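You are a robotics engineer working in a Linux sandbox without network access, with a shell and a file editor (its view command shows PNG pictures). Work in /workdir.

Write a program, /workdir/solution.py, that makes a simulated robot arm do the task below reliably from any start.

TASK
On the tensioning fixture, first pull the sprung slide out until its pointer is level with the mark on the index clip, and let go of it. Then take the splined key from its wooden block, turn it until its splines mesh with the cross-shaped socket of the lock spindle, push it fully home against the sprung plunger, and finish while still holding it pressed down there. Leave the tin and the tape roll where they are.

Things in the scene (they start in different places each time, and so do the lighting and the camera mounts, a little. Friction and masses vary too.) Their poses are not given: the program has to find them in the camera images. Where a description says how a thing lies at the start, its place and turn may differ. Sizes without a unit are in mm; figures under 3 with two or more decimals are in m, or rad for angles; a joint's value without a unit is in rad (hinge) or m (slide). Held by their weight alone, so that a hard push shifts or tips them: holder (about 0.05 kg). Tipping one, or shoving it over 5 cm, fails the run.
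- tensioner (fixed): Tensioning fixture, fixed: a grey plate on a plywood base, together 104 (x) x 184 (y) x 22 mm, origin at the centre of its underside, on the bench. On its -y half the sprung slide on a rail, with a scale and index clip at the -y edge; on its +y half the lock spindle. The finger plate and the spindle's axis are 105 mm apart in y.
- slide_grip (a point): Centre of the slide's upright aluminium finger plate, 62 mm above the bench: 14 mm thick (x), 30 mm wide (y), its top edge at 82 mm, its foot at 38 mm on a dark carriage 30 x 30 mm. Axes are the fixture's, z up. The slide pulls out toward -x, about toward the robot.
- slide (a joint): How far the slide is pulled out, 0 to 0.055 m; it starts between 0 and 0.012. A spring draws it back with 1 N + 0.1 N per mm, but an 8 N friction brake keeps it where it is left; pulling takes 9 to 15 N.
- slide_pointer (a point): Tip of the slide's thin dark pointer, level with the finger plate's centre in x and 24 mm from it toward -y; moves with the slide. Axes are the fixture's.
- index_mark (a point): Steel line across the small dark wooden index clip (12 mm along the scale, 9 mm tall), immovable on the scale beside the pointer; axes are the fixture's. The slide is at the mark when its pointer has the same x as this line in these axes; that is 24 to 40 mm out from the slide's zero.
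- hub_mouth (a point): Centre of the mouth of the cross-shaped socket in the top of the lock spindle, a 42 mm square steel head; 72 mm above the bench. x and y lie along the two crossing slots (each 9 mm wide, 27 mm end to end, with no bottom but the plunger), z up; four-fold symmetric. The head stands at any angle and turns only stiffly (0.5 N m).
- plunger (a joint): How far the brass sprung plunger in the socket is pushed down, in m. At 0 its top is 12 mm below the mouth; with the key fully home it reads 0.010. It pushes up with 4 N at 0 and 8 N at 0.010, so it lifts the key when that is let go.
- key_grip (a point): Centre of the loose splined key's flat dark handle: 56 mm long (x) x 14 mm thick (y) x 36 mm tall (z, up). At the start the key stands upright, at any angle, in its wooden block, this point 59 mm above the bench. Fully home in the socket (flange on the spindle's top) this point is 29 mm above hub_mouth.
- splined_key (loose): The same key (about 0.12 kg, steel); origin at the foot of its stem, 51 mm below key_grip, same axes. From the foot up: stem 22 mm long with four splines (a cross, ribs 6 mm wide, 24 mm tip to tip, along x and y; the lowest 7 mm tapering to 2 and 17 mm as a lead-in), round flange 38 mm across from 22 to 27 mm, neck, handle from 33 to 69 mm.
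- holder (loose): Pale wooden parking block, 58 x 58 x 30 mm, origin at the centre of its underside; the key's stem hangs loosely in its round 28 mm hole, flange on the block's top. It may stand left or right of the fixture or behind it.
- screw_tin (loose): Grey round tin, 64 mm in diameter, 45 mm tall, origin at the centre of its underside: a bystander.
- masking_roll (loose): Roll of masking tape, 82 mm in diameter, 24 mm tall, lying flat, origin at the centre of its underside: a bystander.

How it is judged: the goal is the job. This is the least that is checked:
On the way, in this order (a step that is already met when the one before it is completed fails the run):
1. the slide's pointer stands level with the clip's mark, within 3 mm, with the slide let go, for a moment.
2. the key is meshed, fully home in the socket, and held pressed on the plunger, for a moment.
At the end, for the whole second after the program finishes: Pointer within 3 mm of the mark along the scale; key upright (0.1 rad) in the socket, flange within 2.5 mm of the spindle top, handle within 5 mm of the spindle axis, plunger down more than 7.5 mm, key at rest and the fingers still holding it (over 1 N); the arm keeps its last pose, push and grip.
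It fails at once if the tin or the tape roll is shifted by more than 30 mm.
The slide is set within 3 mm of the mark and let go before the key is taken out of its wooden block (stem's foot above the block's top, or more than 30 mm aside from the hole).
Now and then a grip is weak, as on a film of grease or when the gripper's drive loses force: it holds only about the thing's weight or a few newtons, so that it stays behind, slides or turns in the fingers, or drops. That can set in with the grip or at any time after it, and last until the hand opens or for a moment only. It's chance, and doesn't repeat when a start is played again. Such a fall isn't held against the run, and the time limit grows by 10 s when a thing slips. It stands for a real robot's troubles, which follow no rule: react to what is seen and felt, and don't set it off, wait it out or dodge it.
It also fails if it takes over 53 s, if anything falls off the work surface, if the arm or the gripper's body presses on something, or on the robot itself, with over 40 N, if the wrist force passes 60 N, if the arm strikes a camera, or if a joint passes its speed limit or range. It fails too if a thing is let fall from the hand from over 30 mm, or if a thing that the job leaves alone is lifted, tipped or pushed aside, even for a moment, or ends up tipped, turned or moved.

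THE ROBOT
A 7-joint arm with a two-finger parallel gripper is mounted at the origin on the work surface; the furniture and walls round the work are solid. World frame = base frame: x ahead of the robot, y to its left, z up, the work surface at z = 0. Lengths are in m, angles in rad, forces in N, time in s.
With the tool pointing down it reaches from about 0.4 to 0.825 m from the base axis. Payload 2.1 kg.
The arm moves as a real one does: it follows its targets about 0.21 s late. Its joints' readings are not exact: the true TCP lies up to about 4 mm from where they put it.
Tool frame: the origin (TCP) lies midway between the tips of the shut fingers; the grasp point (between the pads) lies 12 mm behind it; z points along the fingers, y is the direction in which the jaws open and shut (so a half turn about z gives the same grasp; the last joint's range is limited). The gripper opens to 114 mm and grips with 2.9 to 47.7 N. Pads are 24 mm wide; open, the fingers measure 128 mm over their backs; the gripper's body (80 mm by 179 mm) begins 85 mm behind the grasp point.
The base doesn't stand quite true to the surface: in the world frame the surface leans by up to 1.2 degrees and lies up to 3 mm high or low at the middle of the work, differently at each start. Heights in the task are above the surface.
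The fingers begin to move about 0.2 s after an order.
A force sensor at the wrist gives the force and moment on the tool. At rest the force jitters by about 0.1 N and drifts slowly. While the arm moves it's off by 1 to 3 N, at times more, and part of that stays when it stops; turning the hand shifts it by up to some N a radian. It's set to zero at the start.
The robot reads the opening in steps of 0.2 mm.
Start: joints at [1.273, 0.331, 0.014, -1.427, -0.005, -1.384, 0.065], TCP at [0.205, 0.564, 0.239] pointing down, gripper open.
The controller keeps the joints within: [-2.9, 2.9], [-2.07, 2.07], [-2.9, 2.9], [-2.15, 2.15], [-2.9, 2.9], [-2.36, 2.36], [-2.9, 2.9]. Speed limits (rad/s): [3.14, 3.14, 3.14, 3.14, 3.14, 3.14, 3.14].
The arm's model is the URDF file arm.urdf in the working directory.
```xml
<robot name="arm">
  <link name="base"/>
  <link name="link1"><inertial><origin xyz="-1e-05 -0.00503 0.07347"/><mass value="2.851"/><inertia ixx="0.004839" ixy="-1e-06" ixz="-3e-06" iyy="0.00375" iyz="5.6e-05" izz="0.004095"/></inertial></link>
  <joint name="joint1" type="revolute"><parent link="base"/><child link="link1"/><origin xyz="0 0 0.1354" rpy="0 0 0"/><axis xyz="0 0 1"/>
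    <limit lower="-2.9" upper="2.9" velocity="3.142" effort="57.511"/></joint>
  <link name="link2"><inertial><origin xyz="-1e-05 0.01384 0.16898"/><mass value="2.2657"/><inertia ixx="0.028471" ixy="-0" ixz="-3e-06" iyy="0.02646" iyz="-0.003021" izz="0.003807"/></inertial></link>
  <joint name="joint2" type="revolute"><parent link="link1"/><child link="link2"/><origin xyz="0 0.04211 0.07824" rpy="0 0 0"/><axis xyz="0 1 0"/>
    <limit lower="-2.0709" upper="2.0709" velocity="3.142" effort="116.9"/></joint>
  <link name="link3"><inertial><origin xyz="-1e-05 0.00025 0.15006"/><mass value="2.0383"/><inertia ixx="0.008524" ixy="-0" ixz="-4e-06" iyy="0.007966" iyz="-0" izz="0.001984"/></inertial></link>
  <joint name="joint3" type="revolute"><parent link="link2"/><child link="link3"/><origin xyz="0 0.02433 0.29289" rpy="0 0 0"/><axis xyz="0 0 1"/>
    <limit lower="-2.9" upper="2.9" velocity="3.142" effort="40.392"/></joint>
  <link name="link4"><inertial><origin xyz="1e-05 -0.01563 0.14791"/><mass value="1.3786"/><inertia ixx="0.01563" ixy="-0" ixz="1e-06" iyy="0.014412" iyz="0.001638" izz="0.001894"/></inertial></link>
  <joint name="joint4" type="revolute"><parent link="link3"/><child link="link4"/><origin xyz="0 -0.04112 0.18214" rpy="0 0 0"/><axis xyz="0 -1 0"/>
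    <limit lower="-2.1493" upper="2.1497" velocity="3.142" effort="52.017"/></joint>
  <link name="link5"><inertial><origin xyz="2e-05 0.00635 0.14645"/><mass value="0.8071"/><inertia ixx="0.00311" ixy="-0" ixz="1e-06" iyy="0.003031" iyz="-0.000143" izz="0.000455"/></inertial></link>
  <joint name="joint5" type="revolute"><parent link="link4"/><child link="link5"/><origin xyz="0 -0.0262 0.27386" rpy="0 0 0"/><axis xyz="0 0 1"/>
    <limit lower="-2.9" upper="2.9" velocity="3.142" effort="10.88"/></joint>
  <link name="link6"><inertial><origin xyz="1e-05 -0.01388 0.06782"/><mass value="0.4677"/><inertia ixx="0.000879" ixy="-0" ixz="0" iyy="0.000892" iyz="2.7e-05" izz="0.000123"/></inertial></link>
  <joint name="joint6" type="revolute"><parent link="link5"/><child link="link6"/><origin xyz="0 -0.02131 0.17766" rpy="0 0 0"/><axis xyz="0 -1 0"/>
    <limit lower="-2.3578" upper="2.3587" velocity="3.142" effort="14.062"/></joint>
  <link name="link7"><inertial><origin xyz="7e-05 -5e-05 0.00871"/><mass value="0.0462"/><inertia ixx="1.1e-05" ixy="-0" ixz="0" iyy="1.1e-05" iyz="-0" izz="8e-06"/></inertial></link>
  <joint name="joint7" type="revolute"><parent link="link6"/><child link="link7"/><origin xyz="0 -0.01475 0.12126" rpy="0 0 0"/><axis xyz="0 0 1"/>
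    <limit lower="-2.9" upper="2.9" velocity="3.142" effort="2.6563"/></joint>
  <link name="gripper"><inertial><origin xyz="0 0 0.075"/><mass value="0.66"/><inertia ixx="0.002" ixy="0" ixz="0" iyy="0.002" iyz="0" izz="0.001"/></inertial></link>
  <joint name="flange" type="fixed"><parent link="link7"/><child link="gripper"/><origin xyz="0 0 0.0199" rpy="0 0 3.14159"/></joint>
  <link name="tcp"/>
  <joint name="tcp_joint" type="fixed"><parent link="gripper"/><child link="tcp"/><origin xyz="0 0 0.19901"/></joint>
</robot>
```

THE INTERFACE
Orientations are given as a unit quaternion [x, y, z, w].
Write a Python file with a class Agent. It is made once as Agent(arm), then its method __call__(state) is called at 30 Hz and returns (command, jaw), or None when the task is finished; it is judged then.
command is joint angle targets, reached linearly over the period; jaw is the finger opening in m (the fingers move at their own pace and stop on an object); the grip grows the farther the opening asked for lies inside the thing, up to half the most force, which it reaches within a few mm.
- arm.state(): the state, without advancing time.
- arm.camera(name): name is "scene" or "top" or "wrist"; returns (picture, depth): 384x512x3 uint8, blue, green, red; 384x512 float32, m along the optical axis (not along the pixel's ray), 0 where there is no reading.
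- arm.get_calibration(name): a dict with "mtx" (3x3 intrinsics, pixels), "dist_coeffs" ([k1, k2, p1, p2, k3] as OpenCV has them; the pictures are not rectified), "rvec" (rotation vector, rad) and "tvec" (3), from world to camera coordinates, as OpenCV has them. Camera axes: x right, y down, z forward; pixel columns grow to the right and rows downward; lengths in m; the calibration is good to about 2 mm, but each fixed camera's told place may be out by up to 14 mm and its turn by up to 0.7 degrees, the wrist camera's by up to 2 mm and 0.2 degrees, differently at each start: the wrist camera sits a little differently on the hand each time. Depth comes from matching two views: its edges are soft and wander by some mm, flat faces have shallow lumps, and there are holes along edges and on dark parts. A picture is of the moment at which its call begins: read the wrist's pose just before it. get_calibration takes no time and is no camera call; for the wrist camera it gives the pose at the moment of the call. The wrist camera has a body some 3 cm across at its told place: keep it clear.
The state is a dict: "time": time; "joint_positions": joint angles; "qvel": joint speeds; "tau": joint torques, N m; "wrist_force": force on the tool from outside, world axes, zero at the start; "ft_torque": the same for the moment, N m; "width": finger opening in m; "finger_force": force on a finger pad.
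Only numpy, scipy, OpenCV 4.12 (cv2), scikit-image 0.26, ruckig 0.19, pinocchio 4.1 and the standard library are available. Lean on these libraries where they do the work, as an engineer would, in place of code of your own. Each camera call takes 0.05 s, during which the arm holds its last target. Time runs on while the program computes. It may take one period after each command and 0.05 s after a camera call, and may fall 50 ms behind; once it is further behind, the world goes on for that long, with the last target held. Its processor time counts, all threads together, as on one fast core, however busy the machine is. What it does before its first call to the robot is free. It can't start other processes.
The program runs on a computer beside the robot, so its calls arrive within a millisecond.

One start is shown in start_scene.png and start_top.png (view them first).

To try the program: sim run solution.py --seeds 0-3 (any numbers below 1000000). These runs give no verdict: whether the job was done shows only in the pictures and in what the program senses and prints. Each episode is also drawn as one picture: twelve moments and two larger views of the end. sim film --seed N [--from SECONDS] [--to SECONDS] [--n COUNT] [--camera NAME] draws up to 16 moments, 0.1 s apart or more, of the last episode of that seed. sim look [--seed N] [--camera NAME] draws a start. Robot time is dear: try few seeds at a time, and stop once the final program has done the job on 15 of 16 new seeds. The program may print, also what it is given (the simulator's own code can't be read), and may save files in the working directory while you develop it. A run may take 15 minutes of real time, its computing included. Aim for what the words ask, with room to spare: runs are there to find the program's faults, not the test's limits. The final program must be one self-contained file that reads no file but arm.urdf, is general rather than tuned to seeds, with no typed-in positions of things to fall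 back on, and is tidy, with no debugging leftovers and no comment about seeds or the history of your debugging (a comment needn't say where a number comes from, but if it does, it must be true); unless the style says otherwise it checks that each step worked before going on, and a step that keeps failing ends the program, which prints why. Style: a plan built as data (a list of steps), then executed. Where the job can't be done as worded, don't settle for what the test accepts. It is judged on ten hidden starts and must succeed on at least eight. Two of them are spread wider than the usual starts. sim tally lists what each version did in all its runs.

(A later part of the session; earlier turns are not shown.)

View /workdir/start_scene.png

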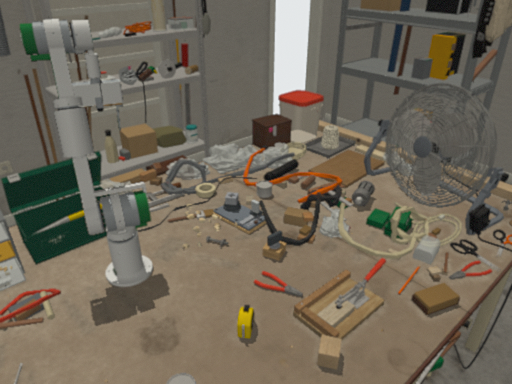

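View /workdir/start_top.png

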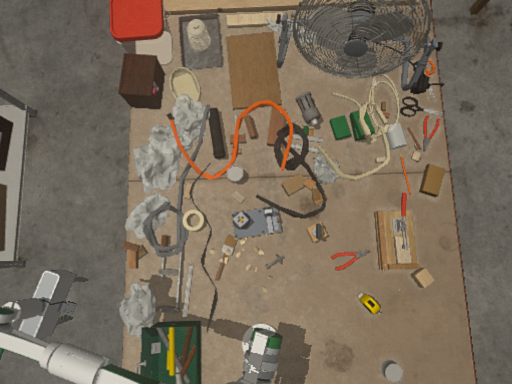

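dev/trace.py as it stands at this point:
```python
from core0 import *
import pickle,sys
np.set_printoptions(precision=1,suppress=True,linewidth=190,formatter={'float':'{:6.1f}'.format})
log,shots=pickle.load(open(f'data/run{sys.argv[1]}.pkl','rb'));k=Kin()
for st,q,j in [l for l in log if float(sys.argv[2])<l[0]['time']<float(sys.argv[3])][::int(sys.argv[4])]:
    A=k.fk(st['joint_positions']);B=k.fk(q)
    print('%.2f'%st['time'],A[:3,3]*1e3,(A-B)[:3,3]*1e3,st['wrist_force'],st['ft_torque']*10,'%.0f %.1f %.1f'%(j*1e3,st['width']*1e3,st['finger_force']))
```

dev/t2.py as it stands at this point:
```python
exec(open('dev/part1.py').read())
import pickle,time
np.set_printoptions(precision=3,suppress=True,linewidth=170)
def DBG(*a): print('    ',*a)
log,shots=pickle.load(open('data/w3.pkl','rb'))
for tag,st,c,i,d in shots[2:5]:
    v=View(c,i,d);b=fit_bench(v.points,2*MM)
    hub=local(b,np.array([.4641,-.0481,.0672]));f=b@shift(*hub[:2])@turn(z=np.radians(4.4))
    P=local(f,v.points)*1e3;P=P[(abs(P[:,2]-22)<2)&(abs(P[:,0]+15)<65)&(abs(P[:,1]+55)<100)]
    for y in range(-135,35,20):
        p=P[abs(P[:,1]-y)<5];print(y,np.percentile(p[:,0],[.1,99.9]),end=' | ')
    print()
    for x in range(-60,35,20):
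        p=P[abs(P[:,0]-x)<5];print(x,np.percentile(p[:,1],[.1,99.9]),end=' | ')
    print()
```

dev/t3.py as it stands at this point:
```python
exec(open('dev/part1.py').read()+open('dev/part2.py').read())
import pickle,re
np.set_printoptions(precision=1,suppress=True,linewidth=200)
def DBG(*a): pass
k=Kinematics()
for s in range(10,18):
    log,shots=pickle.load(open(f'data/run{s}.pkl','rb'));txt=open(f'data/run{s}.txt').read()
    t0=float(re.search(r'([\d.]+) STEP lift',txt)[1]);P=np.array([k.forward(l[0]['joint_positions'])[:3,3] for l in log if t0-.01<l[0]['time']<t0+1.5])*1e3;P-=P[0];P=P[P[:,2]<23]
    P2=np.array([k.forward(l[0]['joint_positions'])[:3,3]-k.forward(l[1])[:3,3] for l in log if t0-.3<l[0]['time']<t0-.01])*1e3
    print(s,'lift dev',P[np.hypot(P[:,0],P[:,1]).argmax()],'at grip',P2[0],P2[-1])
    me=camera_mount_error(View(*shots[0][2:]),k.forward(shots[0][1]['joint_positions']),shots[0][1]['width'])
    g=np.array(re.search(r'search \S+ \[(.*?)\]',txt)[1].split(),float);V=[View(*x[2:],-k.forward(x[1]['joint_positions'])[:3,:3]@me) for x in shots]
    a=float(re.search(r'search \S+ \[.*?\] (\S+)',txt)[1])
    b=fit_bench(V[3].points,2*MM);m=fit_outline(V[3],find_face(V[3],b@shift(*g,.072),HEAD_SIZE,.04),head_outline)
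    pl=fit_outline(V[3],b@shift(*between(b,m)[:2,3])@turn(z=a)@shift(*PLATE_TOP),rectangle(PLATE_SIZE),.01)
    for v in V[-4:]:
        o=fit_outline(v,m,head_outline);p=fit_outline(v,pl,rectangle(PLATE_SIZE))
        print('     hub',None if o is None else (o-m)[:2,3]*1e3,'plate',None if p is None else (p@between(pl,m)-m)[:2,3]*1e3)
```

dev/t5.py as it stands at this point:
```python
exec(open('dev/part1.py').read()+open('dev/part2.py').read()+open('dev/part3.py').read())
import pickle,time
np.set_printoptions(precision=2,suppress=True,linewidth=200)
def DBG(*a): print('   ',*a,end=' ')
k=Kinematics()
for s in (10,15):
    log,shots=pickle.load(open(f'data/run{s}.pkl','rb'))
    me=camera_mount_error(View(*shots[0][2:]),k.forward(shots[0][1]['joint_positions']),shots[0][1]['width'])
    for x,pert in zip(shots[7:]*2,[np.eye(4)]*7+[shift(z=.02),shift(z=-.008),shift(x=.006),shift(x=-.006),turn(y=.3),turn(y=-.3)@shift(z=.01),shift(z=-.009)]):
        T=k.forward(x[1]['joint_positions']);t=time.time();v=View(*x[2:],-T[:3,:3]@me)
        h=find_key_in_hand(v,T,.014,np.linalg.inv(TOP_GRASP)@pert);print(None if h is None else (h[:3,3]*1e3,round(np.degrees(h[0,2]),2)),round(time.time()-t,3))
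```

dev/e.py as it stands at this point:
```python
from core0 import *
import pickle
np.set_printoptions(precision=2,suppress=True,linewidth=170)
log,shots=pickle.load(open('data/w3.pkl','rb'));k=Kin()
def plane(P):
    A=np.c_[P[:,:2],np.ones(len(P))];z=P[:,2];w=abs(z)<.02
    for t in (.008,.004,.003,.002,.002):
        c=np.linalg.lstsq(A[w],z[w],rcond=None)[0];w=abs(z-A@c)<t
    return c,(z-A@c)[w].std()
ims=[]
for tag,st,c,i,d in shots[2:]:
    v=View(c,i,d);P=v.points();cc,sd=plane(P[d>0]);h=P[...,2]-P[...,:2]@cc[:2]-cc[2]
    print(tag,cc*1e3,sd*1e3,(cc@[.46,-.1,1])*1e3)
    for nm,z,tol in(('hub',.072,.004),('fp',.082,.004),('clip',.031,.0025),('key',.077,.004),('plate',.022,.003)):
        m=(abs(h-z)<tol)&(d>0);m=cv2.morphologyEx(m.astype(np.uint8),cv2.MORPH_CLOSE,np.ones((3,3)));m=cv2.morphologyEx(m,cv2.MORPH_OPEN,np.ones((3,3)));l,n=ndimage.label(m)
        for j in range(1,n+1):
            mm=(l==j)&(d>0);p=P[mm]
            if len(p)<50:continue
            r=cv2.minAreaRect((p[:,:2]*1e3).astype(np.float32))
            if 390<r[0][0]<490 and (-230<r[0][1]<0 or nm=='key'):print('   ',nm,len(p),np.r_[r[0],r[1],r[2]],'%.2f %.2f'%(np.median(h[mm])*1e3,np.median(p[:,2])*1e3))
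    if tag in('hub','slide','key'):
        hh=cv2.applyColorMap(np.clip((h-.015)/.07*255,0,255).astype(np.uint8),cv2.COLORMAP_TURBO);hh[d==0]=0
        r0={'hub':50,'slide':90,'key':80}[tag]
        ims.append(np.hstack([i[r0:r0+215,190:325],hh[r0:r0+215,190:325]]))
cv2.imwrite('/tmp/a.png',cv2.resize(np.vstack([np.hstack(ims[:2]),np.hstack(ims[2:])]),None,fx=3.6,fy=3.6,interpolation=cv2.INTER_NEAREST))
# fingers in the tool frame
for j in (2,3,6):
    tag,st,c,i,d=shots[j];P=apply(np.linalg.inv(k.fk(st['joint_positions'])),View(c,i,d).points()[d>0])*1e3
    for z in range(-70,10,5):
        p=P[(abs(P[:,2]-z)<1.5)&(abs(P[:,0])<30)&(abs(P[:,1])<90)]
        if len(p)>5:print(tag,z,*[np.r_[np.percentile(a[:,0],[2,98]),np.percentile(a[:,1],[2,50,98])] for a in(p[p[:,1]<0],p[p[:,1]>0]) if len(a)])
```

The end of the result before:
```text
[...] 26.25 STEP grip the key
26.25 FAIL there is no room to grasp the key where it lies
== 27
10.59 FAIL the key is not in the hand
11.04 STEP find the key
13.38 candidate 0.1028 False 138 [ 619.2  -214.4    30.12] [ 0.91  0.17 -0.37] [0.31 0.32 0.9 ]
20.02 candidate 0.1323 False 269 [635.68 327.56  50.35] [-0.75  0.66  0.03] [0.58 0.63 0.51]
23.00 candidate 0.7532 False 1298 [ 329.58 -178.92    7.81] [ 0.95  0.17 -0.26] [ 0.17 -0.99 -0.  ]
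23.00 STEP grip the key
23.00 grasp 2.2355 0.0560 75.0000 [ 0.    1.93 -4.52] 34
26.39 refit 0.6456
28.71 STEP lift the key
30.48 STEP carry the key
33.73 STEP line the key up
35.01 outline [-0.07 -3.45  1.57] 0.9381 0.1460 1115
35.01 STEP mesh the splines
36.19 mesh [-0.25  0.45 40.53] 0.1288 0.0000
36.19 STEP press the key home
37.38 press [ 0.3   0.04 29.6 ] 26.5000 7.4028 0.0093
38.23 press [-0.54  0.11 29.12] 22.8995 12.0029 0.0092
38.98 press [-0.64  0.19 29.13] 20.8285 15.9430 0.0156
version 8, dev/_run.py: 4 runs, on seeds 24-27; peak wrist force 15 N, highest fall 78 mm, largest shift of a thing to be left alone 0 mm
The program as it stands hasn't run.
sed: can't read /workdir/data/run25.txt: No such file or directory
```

```bash
cd /workdir; grep -B8 -m1 FAIL data/run26.txt; python3 dev/trace.py 26 7.3 10.4 4; cp data/run26.pkl data/dropc26.pkl
cat > dev/t8.py <<'E'
exec(open('dev/part1.py').read()+open('dev/part2.py').read()+open('dev/part3.py').read())
import pickle,time,sys
np.set_printoptions(precision=2,suppress=True,linewidth=200)
def DBG(*a):
    if a[0]=='grasp':print('   ',*a)
ims=[]
for f,j in (('dropb23',9),('dropc26',None),('drop22',9),('dropb22',9),('dropb24',9),('drop21',12)):
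    log,shots=pickle.load(open(f'data/{f}.pkl','rb'))
    if j is None:j=len(shots)-3
    class A:
        def state(s):return shots[0][1]
    r=Robot(A());J=Job(r);k=r.kinematics;TT=[k.forward(x[1]['joint_positions']) for x in shots]
    me=camera_mount_error(View(*shots[0][2:]),TT[0],shots[0][1]['width'])
    V=lambda j:View(*shots[j][2:],-TT[j][:3,:3]@me)
    P=np.concatenate([View(*shots[j][2:]).points for j in(1,2)]);P=P[(np.hypot(P[:,0],P[:,1])<.9)&(P[:,0]>.1)];H=HeightMap(P,fit_bench(P,.005));F=H.find_fixture();B=H.find_parked_key(F);H.cut_down(B,.036,.03)
    v=V(3);b=fit_bench(v.points,.002);g=flat_on(b,F);m=find_face(v,g@shift(z=.072),HEAD_SIZE,.045);e=shift(*(flat_on(b,m)-g)[:3,3]);H.bench=e@b
    pl=fit_outline(v,e@g@shift(*PLATE_TOP),rectangle(PLATE_SIZE),.01)
    v=V(j);b=fit_bench(v.points,.002);r.sense(shots[j][1]);r.command=shots[j][1]['joint_positions']
    J.scene,J.bench,J.mouth,J.block,J.fixture,J.slide_x=H,b,m,e@flat_on(b,B),pl@shift(*-np.array(PLATE_TOP)),0
    J.key=find_fallen_key(v,b,H,lambda p:np.zeros(len(p),bool));J.obstacles=J.things_round_key(v);print(f,between(b,J.key)[:3,3]*1e3)
    uv=cv2.projectPoints(local(v.pose,J.key[:3,3])[None],np.zeros(3),np.zeros(3),v.matrix,v.distortion)[0].ravel();ims.append(cv2.getRectSubPix(v.picture,(120,120),tuple(uv)))
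    t=time.time()
    try:J.choose_grasp();print(time.time()-t)
    except StepFailed:
        for gr,w,c in key_grasps():
            tool=J.key@gr;o=w+JAW_SNUG;ob=between(b,tool)
            if lean(ob@TOOL_DOWN)<.9:
                tips=np.array(list(product((-13 * MM, 13 * MM), (-o / 2, o / 2), (0,))))
                print('  ',w,round(np.degrees(lean(gr@TOOL_DOWN))),gr[:3,3]*1e3,'tip %.1f'%(transform(ob,tips)[:,2].min()*1e3),[int(np.sum(hand_distance(local(tool@shift(z=-bk),J.obstacles[0]),o)<.003)) for bk in(0,.05)],r.joints_for(tool) is not None)
cv2.imwrite('/tmp/a.png',cv2.resize(np.vstack([np.hstack(ims[:3]),np.hstack(ims[3:])]),None,fx=3.5,fy=3.5,interpolation=cv2.INTER_CUBIC))
E
OMP_NUM_THREADS=1 python3 dev/t8.py | awk '/grasp/{if(g++>2)next} !/grasp/{g=0} {print}'
```

View /tmp/a.png

View /workdir/pics/film_32_25.png

```text
 3.59 STEP find the key
 5.42 outline [-0.15 -0.07 -0.24] 0.7808 0.0000 1420
 5.42 STEP grip the key
 7.84 inhand 0.3500 1440
 7.84 watch [ -1.22   0.   -14.29] 1.2512 0.3613 23.8138
 7.84 STEP lift the key
 8.59 inhand 0.3619 1165
 8.59 watch [-1.75  0.    0.64] 14.9409 0.0486 8.3396
 8.59 FAIL the key slips in the fingers
7.31 [ 474.7 -336.5   44.0] [   0.1   -0.0    0.4] [  -0.1   -0.5   -0.2] [  -0.1   -0.1    0.3] 0 40.1 0.0
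7.44 [ 474.7 -336.5   43.7] [   0.1   -0.0    0.2] [  -0.2   -0.5   -0.0] [  -0.3   -0.1    0.1] 0 40.1 0.0
7.58 [ 474.7 -336.5   43.6] [   0.1   -0.0    0.1] [  -0.2   -0.3    0.0] [  -0.2    0.1    0.1] 0 27.5 0.0
7.71 [ 474.7 -336.5   43.6] [   0.1   -0.0    0.1] [  -0.4   -0.0   -0.4] [  -0.6    0.5   -0.0] 0 14.0 23.8
7.84 [ 474.7 -336.6   43.6] [  -3.9    2.4   -6.7] [  -0.3    0.2    0.2] [  -0.2    0.1    0.0] 0 14.0 23.8
8.03 [ 474.7 -336.5   43.6] [  -2.3    1.4   -6.9] [  -0.3   -0.0    0.0] [  -0.2   -0.0    0.0] 0 14.0 8.4
8.16 [ 473.8 -336.0   44.3] [  -2.3    1.3   -9.7] [  -0.5   -0.1   -1.3] [  -0.2   -0.1    0.3] 0 14.0 8.3
8.29 [ 474.0 -336.3   48.7] [  -1.5    0.6   -9.3] [  -0.3   -0.5   -0.9] [  -0.3    0.2    0.1] 0 14.0 8.3
8.43 [ 474.2 -336.5   53.8] [  -1.0    0.2   -6.6] [  -0.7    0.4   -0.6] [  -0.3    0.1    0.1] 0 14.0 8.3
8.56 [ 474.3 -336.5   57.9] [  -0.7    0.0   -2.1] [  -0.0   -0.1   -1.1] [  -0.4    0.1   -0.0] 0 14.0 8.3
8.74 [ 474.4 -336.5   59.6] [  -1.1    0.9    0.6] [  -0.5   -0.0   -1.0] [  -0.2    0.2    0.1] 0 14.0 8.3
8.88 [ 474.9 -336.7   59.7] [  -0.9    1.1    1.3] [  -0.4    0.1   -0.7] [   0.0    0.5    0.0] 0 14.0 8.3
9.01 [ 476.2 -338.1   59.7] [   0.5   -0.3    1.4] [  -0.4    0.2   -0.8] [  -0.2    0.2    0.1] 0 14.0 8.3
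9.14 [ 476.8 -338.7   59.8] [   1.0   -0.9    1.5] [  -0.6    0.1   -0.6] [   0.0    0.4    0.1] 0 14.0 8.3
9.28 [ 476.9 -338.9   59.7] [   1.2   -1.1    1.5] [  -0.6    0.3    0.4] [   0.5    0.2    0.1] 40 14.0 8.3
9.41 [ 476.8 -339.0   59.3] [   1.1   -1.2    1.0] [  -0.2   -0.6   -0.3] [  -0.2   -0.1   -0.0] 40 15.4 0.0
9.54 [ 475.8 -338.5   58.8] [   0.1   -0.7    0.6] [  -0.5    0.3   -0.1] [  -0.1    0.1   -0.1] 40 30.8 0.0
9.68 [ 475.6 -338.4   58.7] [  -0.1   -0.6   -0.3] [  -0.1    0.1   -0.2] [  -0.1    0.0   -0.1] 40 39.4 0.0
9.81 [ 475.7 -338.1   58.7] [  -0.0   -0.5   -9.2] [  -0.0    0.0    0.0] [  -0.2   -0.1   -0.1] 40 40.1 0.0
9.94 [ 474.5 -337.2   60.8] [  -1.3    0.2  -24.8] [  -0.5    0.2   -1.3] [  -0.3   -0.1    0.1] 40 40.1 0.0
10.07 [ 473.3 -336.4   72.7] [  -2.5    0.7  -29.1] [  -0.3   -0.3   -0.4] [  -0.4   -0.0    0.2] 40 40.1 0.0
10.21 [ 475.3 -337.2   89.4] [  -0.5   -0.2  -18.5] [   0.1   -0.5   -0.3] [  -0.1   -0.2    0.0] 40 40.1 0.0
10.34 [ 475.9 -337.3  101.3] [   0.1   -0.2   -7.1] [   0.7   -0.6   -0.5] [  -0.1   -0.1   -0.1] 40 40.1 0.0
dropb23 [506.5   21.93  18.  ]
    grasp 8.747160351595799 0.024 90.0 [  0.   5. -44.] 4
    grasp 8.748882345068353 0.024 90.0 [  0.   5. -44.] 4
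    grasp 9.639239264430284 0.024 105.00000000000001 [  0.     4.83 -42.71] 4
0.0370783805847168
dropc26 [ 508.25 -188.28   20.61]
   0.056 120 [ 0.   12.12  3.  ] tip -13.5 [222, 60] False
   0.024 120 [  0.    14.72 -35.5 ] tip -10.8 [0, 0] False
   0.056 120 [ 0.    6.93 -0.  ] tip -9.2 [202, 32] False
   0.024 120 [  0.     9.53 -38.5 ] tip -6.4 [0, 0] False
   0.056 120 [ 0.    1.73 -3.  ] tip -4.8 [202, 23] False
   0.024 120 [  0.     4.33 -41.5 ] tip -2.1 [0, 0] False
   0.056 105 [ 0.   13.52 -0.38] tip -12.3 [307, 40] False
   0.024 105 [  0.    16.42 -39.6 ] tip -9.9 [0, 0] False
   0.056 105 [ 0.    7.73 -1.93] tip -7.3 [249, 34] False
   0.024 105 [  0.    10.63 -41.15] tip -4.9 [0, 0] False
   0.056 105 [ 0.    1.93 -3.48] tip -2.4 [200, 23] False
   0.024 105 [  0.     4.83 -42.71] tip 0.0 [0, 0] False
   0.056 90 [ 0. 14. -4.] tip -10.1 [333, 151] False
   0.024 90 [  0.  17. -44.] tip -7.8 [63, 0] False
   0.056 90 [ 0.  8. -4.] tip -4.8 [308, 143] False
   0.024 90 [  0.  11. -44.] tip -2.5 [52, 0] False
   0.056 90 [ 0.  2. -4.] tip 0.4 [292, 122] False
   0.024 90 [  0.   5. -44.] tip 2.7 [19, 0] False
   0.056 75 [ 0.   13.52 -7.62] tip -11.1 [278, 87] True
   0.056 75 [ 0.    7.73 -6.07] tip -5.9 [242, 80] True
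   0.056 75 [ 0.    1.93 -4.52] tip -0.7 [203, 48] True
   0.056 60 [  0.    12.12 -11.  ] tip -12.9 [141, 25] True
   0.056 60 [ 0.    6.93 -8.  ] tip -8.2 [114, 20] True
   0.056 60 [ 0.    1.73 -5.  ] tip -3.4 [110, 4] True
   0.056 45 [  0.    9.9 -13.9] tip -13.7 [65, 4] True
   0.056 45 [ 0.    5.66 -9.66] tip -9.7 [65, 2] True
   0.056 45 [ 0.    1.41 -5.41] tip -5.7 [65, 0] True
   0.056 45 [  0.    9.9 -13.9] tip -13.7 [65, 4] False
   0.056 45 [ 0.    5.66 -9.66] tip -9.7 [65, 2] False
   0.056 45 [ 0.    1.41 -5.41] tip -5.7 [65, 0] False
   0.056 60 [  0.    12.12 -11.  ] tip -12.9 [141, 25] False
   0.056 60 [ 0.    6.93 -8.  ] tip -8.2 [114, 20] False
   0.056 60 [ 0.    1.73 -5.  ] tip -3.4 [110, 4] False
   0.056 75 [ 0.   13.52 -7.62] tip -11.1 [278, 87] False
   0.056 75 [ 0.    7.73 -6.07] tip -5.9 [242, 80] False
   0.056 75 [ 0.    1.93 -4.52] tip -0.7 [203, 48] False
   0.056 90 [ 0. 14. -4.] tip -10.1 [333, 151] False
   0.024 90 [  0.  17. -44.] tip -7.8 [63, 0] False
   0.056 90 [ 0.  8. -4.] tip -4.8 [308, 143] False
   0.024 90 [  0.  11. -44.] tip -2.5 [52, 0] False
   0.056 90 [ 0.  2. -4.] tip 0.4 [292, 122] False
   0.024 90 [  0.   5. -44.] tip 2.7 [19, 0] False
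   0.056 105 [ 0.   13.52 -0.38] tip -12.3 [307, 40] False
   0.024 105 [  0.    16.42 -39.6 ] tip -9.9 [0, 0] False
   0.056 105 [ 0.    7.73 -1.93] tip -7.3 [249, 34] False
   0.024 105 [  0.    10.63 -41.15] tip -4.9 [0, 0] False
   0.056 105 [ 0.    1.93 -3.48] tip -2.4 [200, 23] False
   0.024 105 [  0.     4.83 -42.71] tip 0.0 [0, 0] False
   0.056 120 [ 0.   12.12  3.  ] tip -13.5 [222, 60] False
   0.024 120 [  0.    14.72 -35.5 ] tip -10.8 [0, 0] False
   0.056 120 [ 0.    6.93 -0.  ] tip -9.2 [202, 32] False
   0.024 120 [  0.     9.53 -38.5 ] tip -6.4 [0, 0] False
   0.056 120 [ 0.    1.73 -3.  ] tip -4.8 [202, 23] False
   0.024 120 [  0.     4.33 -41.5 ] tip -2.1 [0, 0] False
drop22 [509.92 -17.92  11.43]
   0.056 135 [0.  9.9 5.9] tip -6.2 [217, 74] False
   0.024 135 [  0.    12.02 -31.98] tip 1.6 [48, 0] False
   0.056 135 [0.   5.66 1.66] tip -1.0 [217, 53] False
   0.024 135 [  0.     7.78 -36.22] tip 6.8 [41, 0] False
   0.056 135 [ 0.    1.41 -2.59] tip 4.2 [214, 38] False
   0.024 135 [  0.     3.54 -40.46] tip 12.1 [20, 0] False
   0.056 120 [ 0.   12.12  3.  ] tip -4.5 [174, 46] True
   0.024 120 [  0.    14.72 -35.5 ] tip 3.1 [45, 0] True
   0.056 120 [ 0.    6.93 -0.  ] tip 1.3 [174, 37] True
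   0.024 120 [  0.     9.53 -38.5 ] tip 8.9 [40, 0] True
   0.056 120 [ 0.    1.73 -3.  ] tip 7.1 [173, 33] True
   0.024 120 [  0.     4.33 -41.5 ] tip 14.7 [27, 0] True
   0.056 105 [ 0.   13.52 -0.38] tip -1.7 [103, 0] True
   0.024 105 [  0.    16.42 -39.6 ] tip 5.8 [40, 0] True
   0.056 105 [ 0.    7.73 -1.93] tip 4.3 [103, 0] True
   0.024 105 [  0.    10.63 -41.15] tip 11.8 [40, 0] True
   0.056 105 [ 0.    1.93 -3.48] tip 10.3 [103, 0] True
   0.024 105 [  0.     4.83 -42.71] tip 17.8 [29, 0] True
   0.056 90 [ 0. 14. -4.] tip -4.5 [76, 0] True
   0.024 90 [  0.  17. -44.] tip 3.1 [39, 0] True
   0.056 90 [ 0.  8. -4.] tip 1.3 [76, 0] True
   0.024 90 [  0.  11. -44.] tip 8.8 [39, 0] True
   0.056 90 [ 0.  2. -4.] tip 7.1 [75, 0] True
   0.024 90 [  0.   5. -44.] tip 14.6 [32, 0] True
   0.056 75 [ 0.   13.52 -7.62] tip -6.3 [64, 0] True
   0.056 75 [ 0.    7.73 -6.07] tip -1.1 [64, 0] True
   0.056 75 [ 0.    1.93 -4.52] tip 4.1 [61, 0] True
   0.056 60 [  0.    12.12 -11.  ] tip -6.7 [56, 0] True
   0.056 60 [ 0.    6.93 -8.  ] tip -2.5 [56, 0] True
   0.056 60 [ 0.    1.73 -5.  ] tip 1.8 [53, 0] True
   0.056 60 [  0.    12.12 -11.  ] tip -6.7 [56, 0] True
   0.056 60 [ 0.    6.93 -8.  ] tip -2.5 [56, 0] True
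   0.056 60 [ 0.    1.73 -5.  ] tip 1.8 [53, 0] True
   0.056 75 [ 0.   13.52 -7.62] tip -6.3 [64, 0] True
   0.056 75 [ 0.    7.73 -6.07] tip -1.1 [64, 0] True
   0.056 75 [ 0.    1.93 -4.52] tip 4.1 [61, 0] True
   0.056 90 [ 0. 14. -4.] tip -4.5 [76, 0] True
   0.024 90 [  0.  17. -44.] tip 3.1 [39, 0] True
   0.056 90 [ 0.  8. -4.] tip 1.3 [76, 0] True
   0.024 90 [  0.  11. -44.] tip 8.8 [39, 0] True
   0.056 90 [ 0.  2. -4.] tip 7.1 [75, 0] True
   0.024 90 [  0.   5. -44.] tip 14.6 [32, 0] True
   0.056 105 [ 0.   13.52 -0.38] tip -1.7 [103, 0] True
   0.024 105 [  0.    16.42 -39.6 ] tip 5.8 [40, 0] True
   0.056 105 [ 0.    7.73 -1.93] tip 4.3 [103, 0] True
   0.024 105 [  0.    10.63 -41.15] tip 11.8 [40, 0] True
   0.056 105 [ 0.    1.93 -3.48] tip 10.3 [103, 0] True
   0.024 105 [  0.     4.83 -42.71] tip 17.8 [29, 0] True
   0.056 120 [ 0.   12.12  3.  ] tip -4.5 [174, 46] True
   0.024 120 [  0.    14.72 -35.5 ] tip 3.1 [45, 0] True
   0.056 120 [ 0.    6.93 -0.  ] tip 1.3 [174, 37] True
   0.024 120 [  0.     9.53 -38.5 ] tip 8.9 [40, 0] True
   0.056 120 [ 0.    1.73 -3.  ] tip 7.1 [173, 33] True
   0.024 120 [  0.     4.33 -41.5 ] tip 14.7 [27, 0] True
   0.056 135 [0.  9.9 5.9] tip -6.2 [217, 74] False
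   0.024 135 [  0.    12.02 -31.98] tip 1.6 [48, 0] False
   0.056 135 [0.   5.66 1.66] tip -1.0 [217, 53] False
   0.024 135 [  0.     7.78 -36.22] tip 6.8 [41, 0] False
   0.056 135 [ 0.    1.41 -2.59] tip 4.2 [214, 38] False
   0.024 135 [  0.     3.54 -40.46] tip 12.1 [20, 0] False
dropb22 [544.51  13.04  11.42]
    grasp 5.013376952809984 0.056 75.0 [ 0.    1.93 -4.52] 32
0.15405559539794922
dropb24 [ 464.03 -123.36   11.7 ]
    grasp 2.629133446583732 0.056 90.0 [ 0.  2. -4.] 32
    grasp 2.699695037188419 0.056 90.0 [ 0.  2. -4.] 32
    grasp 3.1606680785512506 0.056 105.00000000000001 [ 0.    7.73 -1.93] 32
0.1820847988128662
drop21 [635.32  -9.81  11.29]
    grasp 5.200412466519954 0.024 90.0 [  0.  17. -44.] 22
    grasp 5.287847936668164 0.024 90.0 [  0.  17. -44.] 22
    grasp 5.4404124665199545 0.024 90.0 [  0.  11. -44.] 22
0.248626708984375
```

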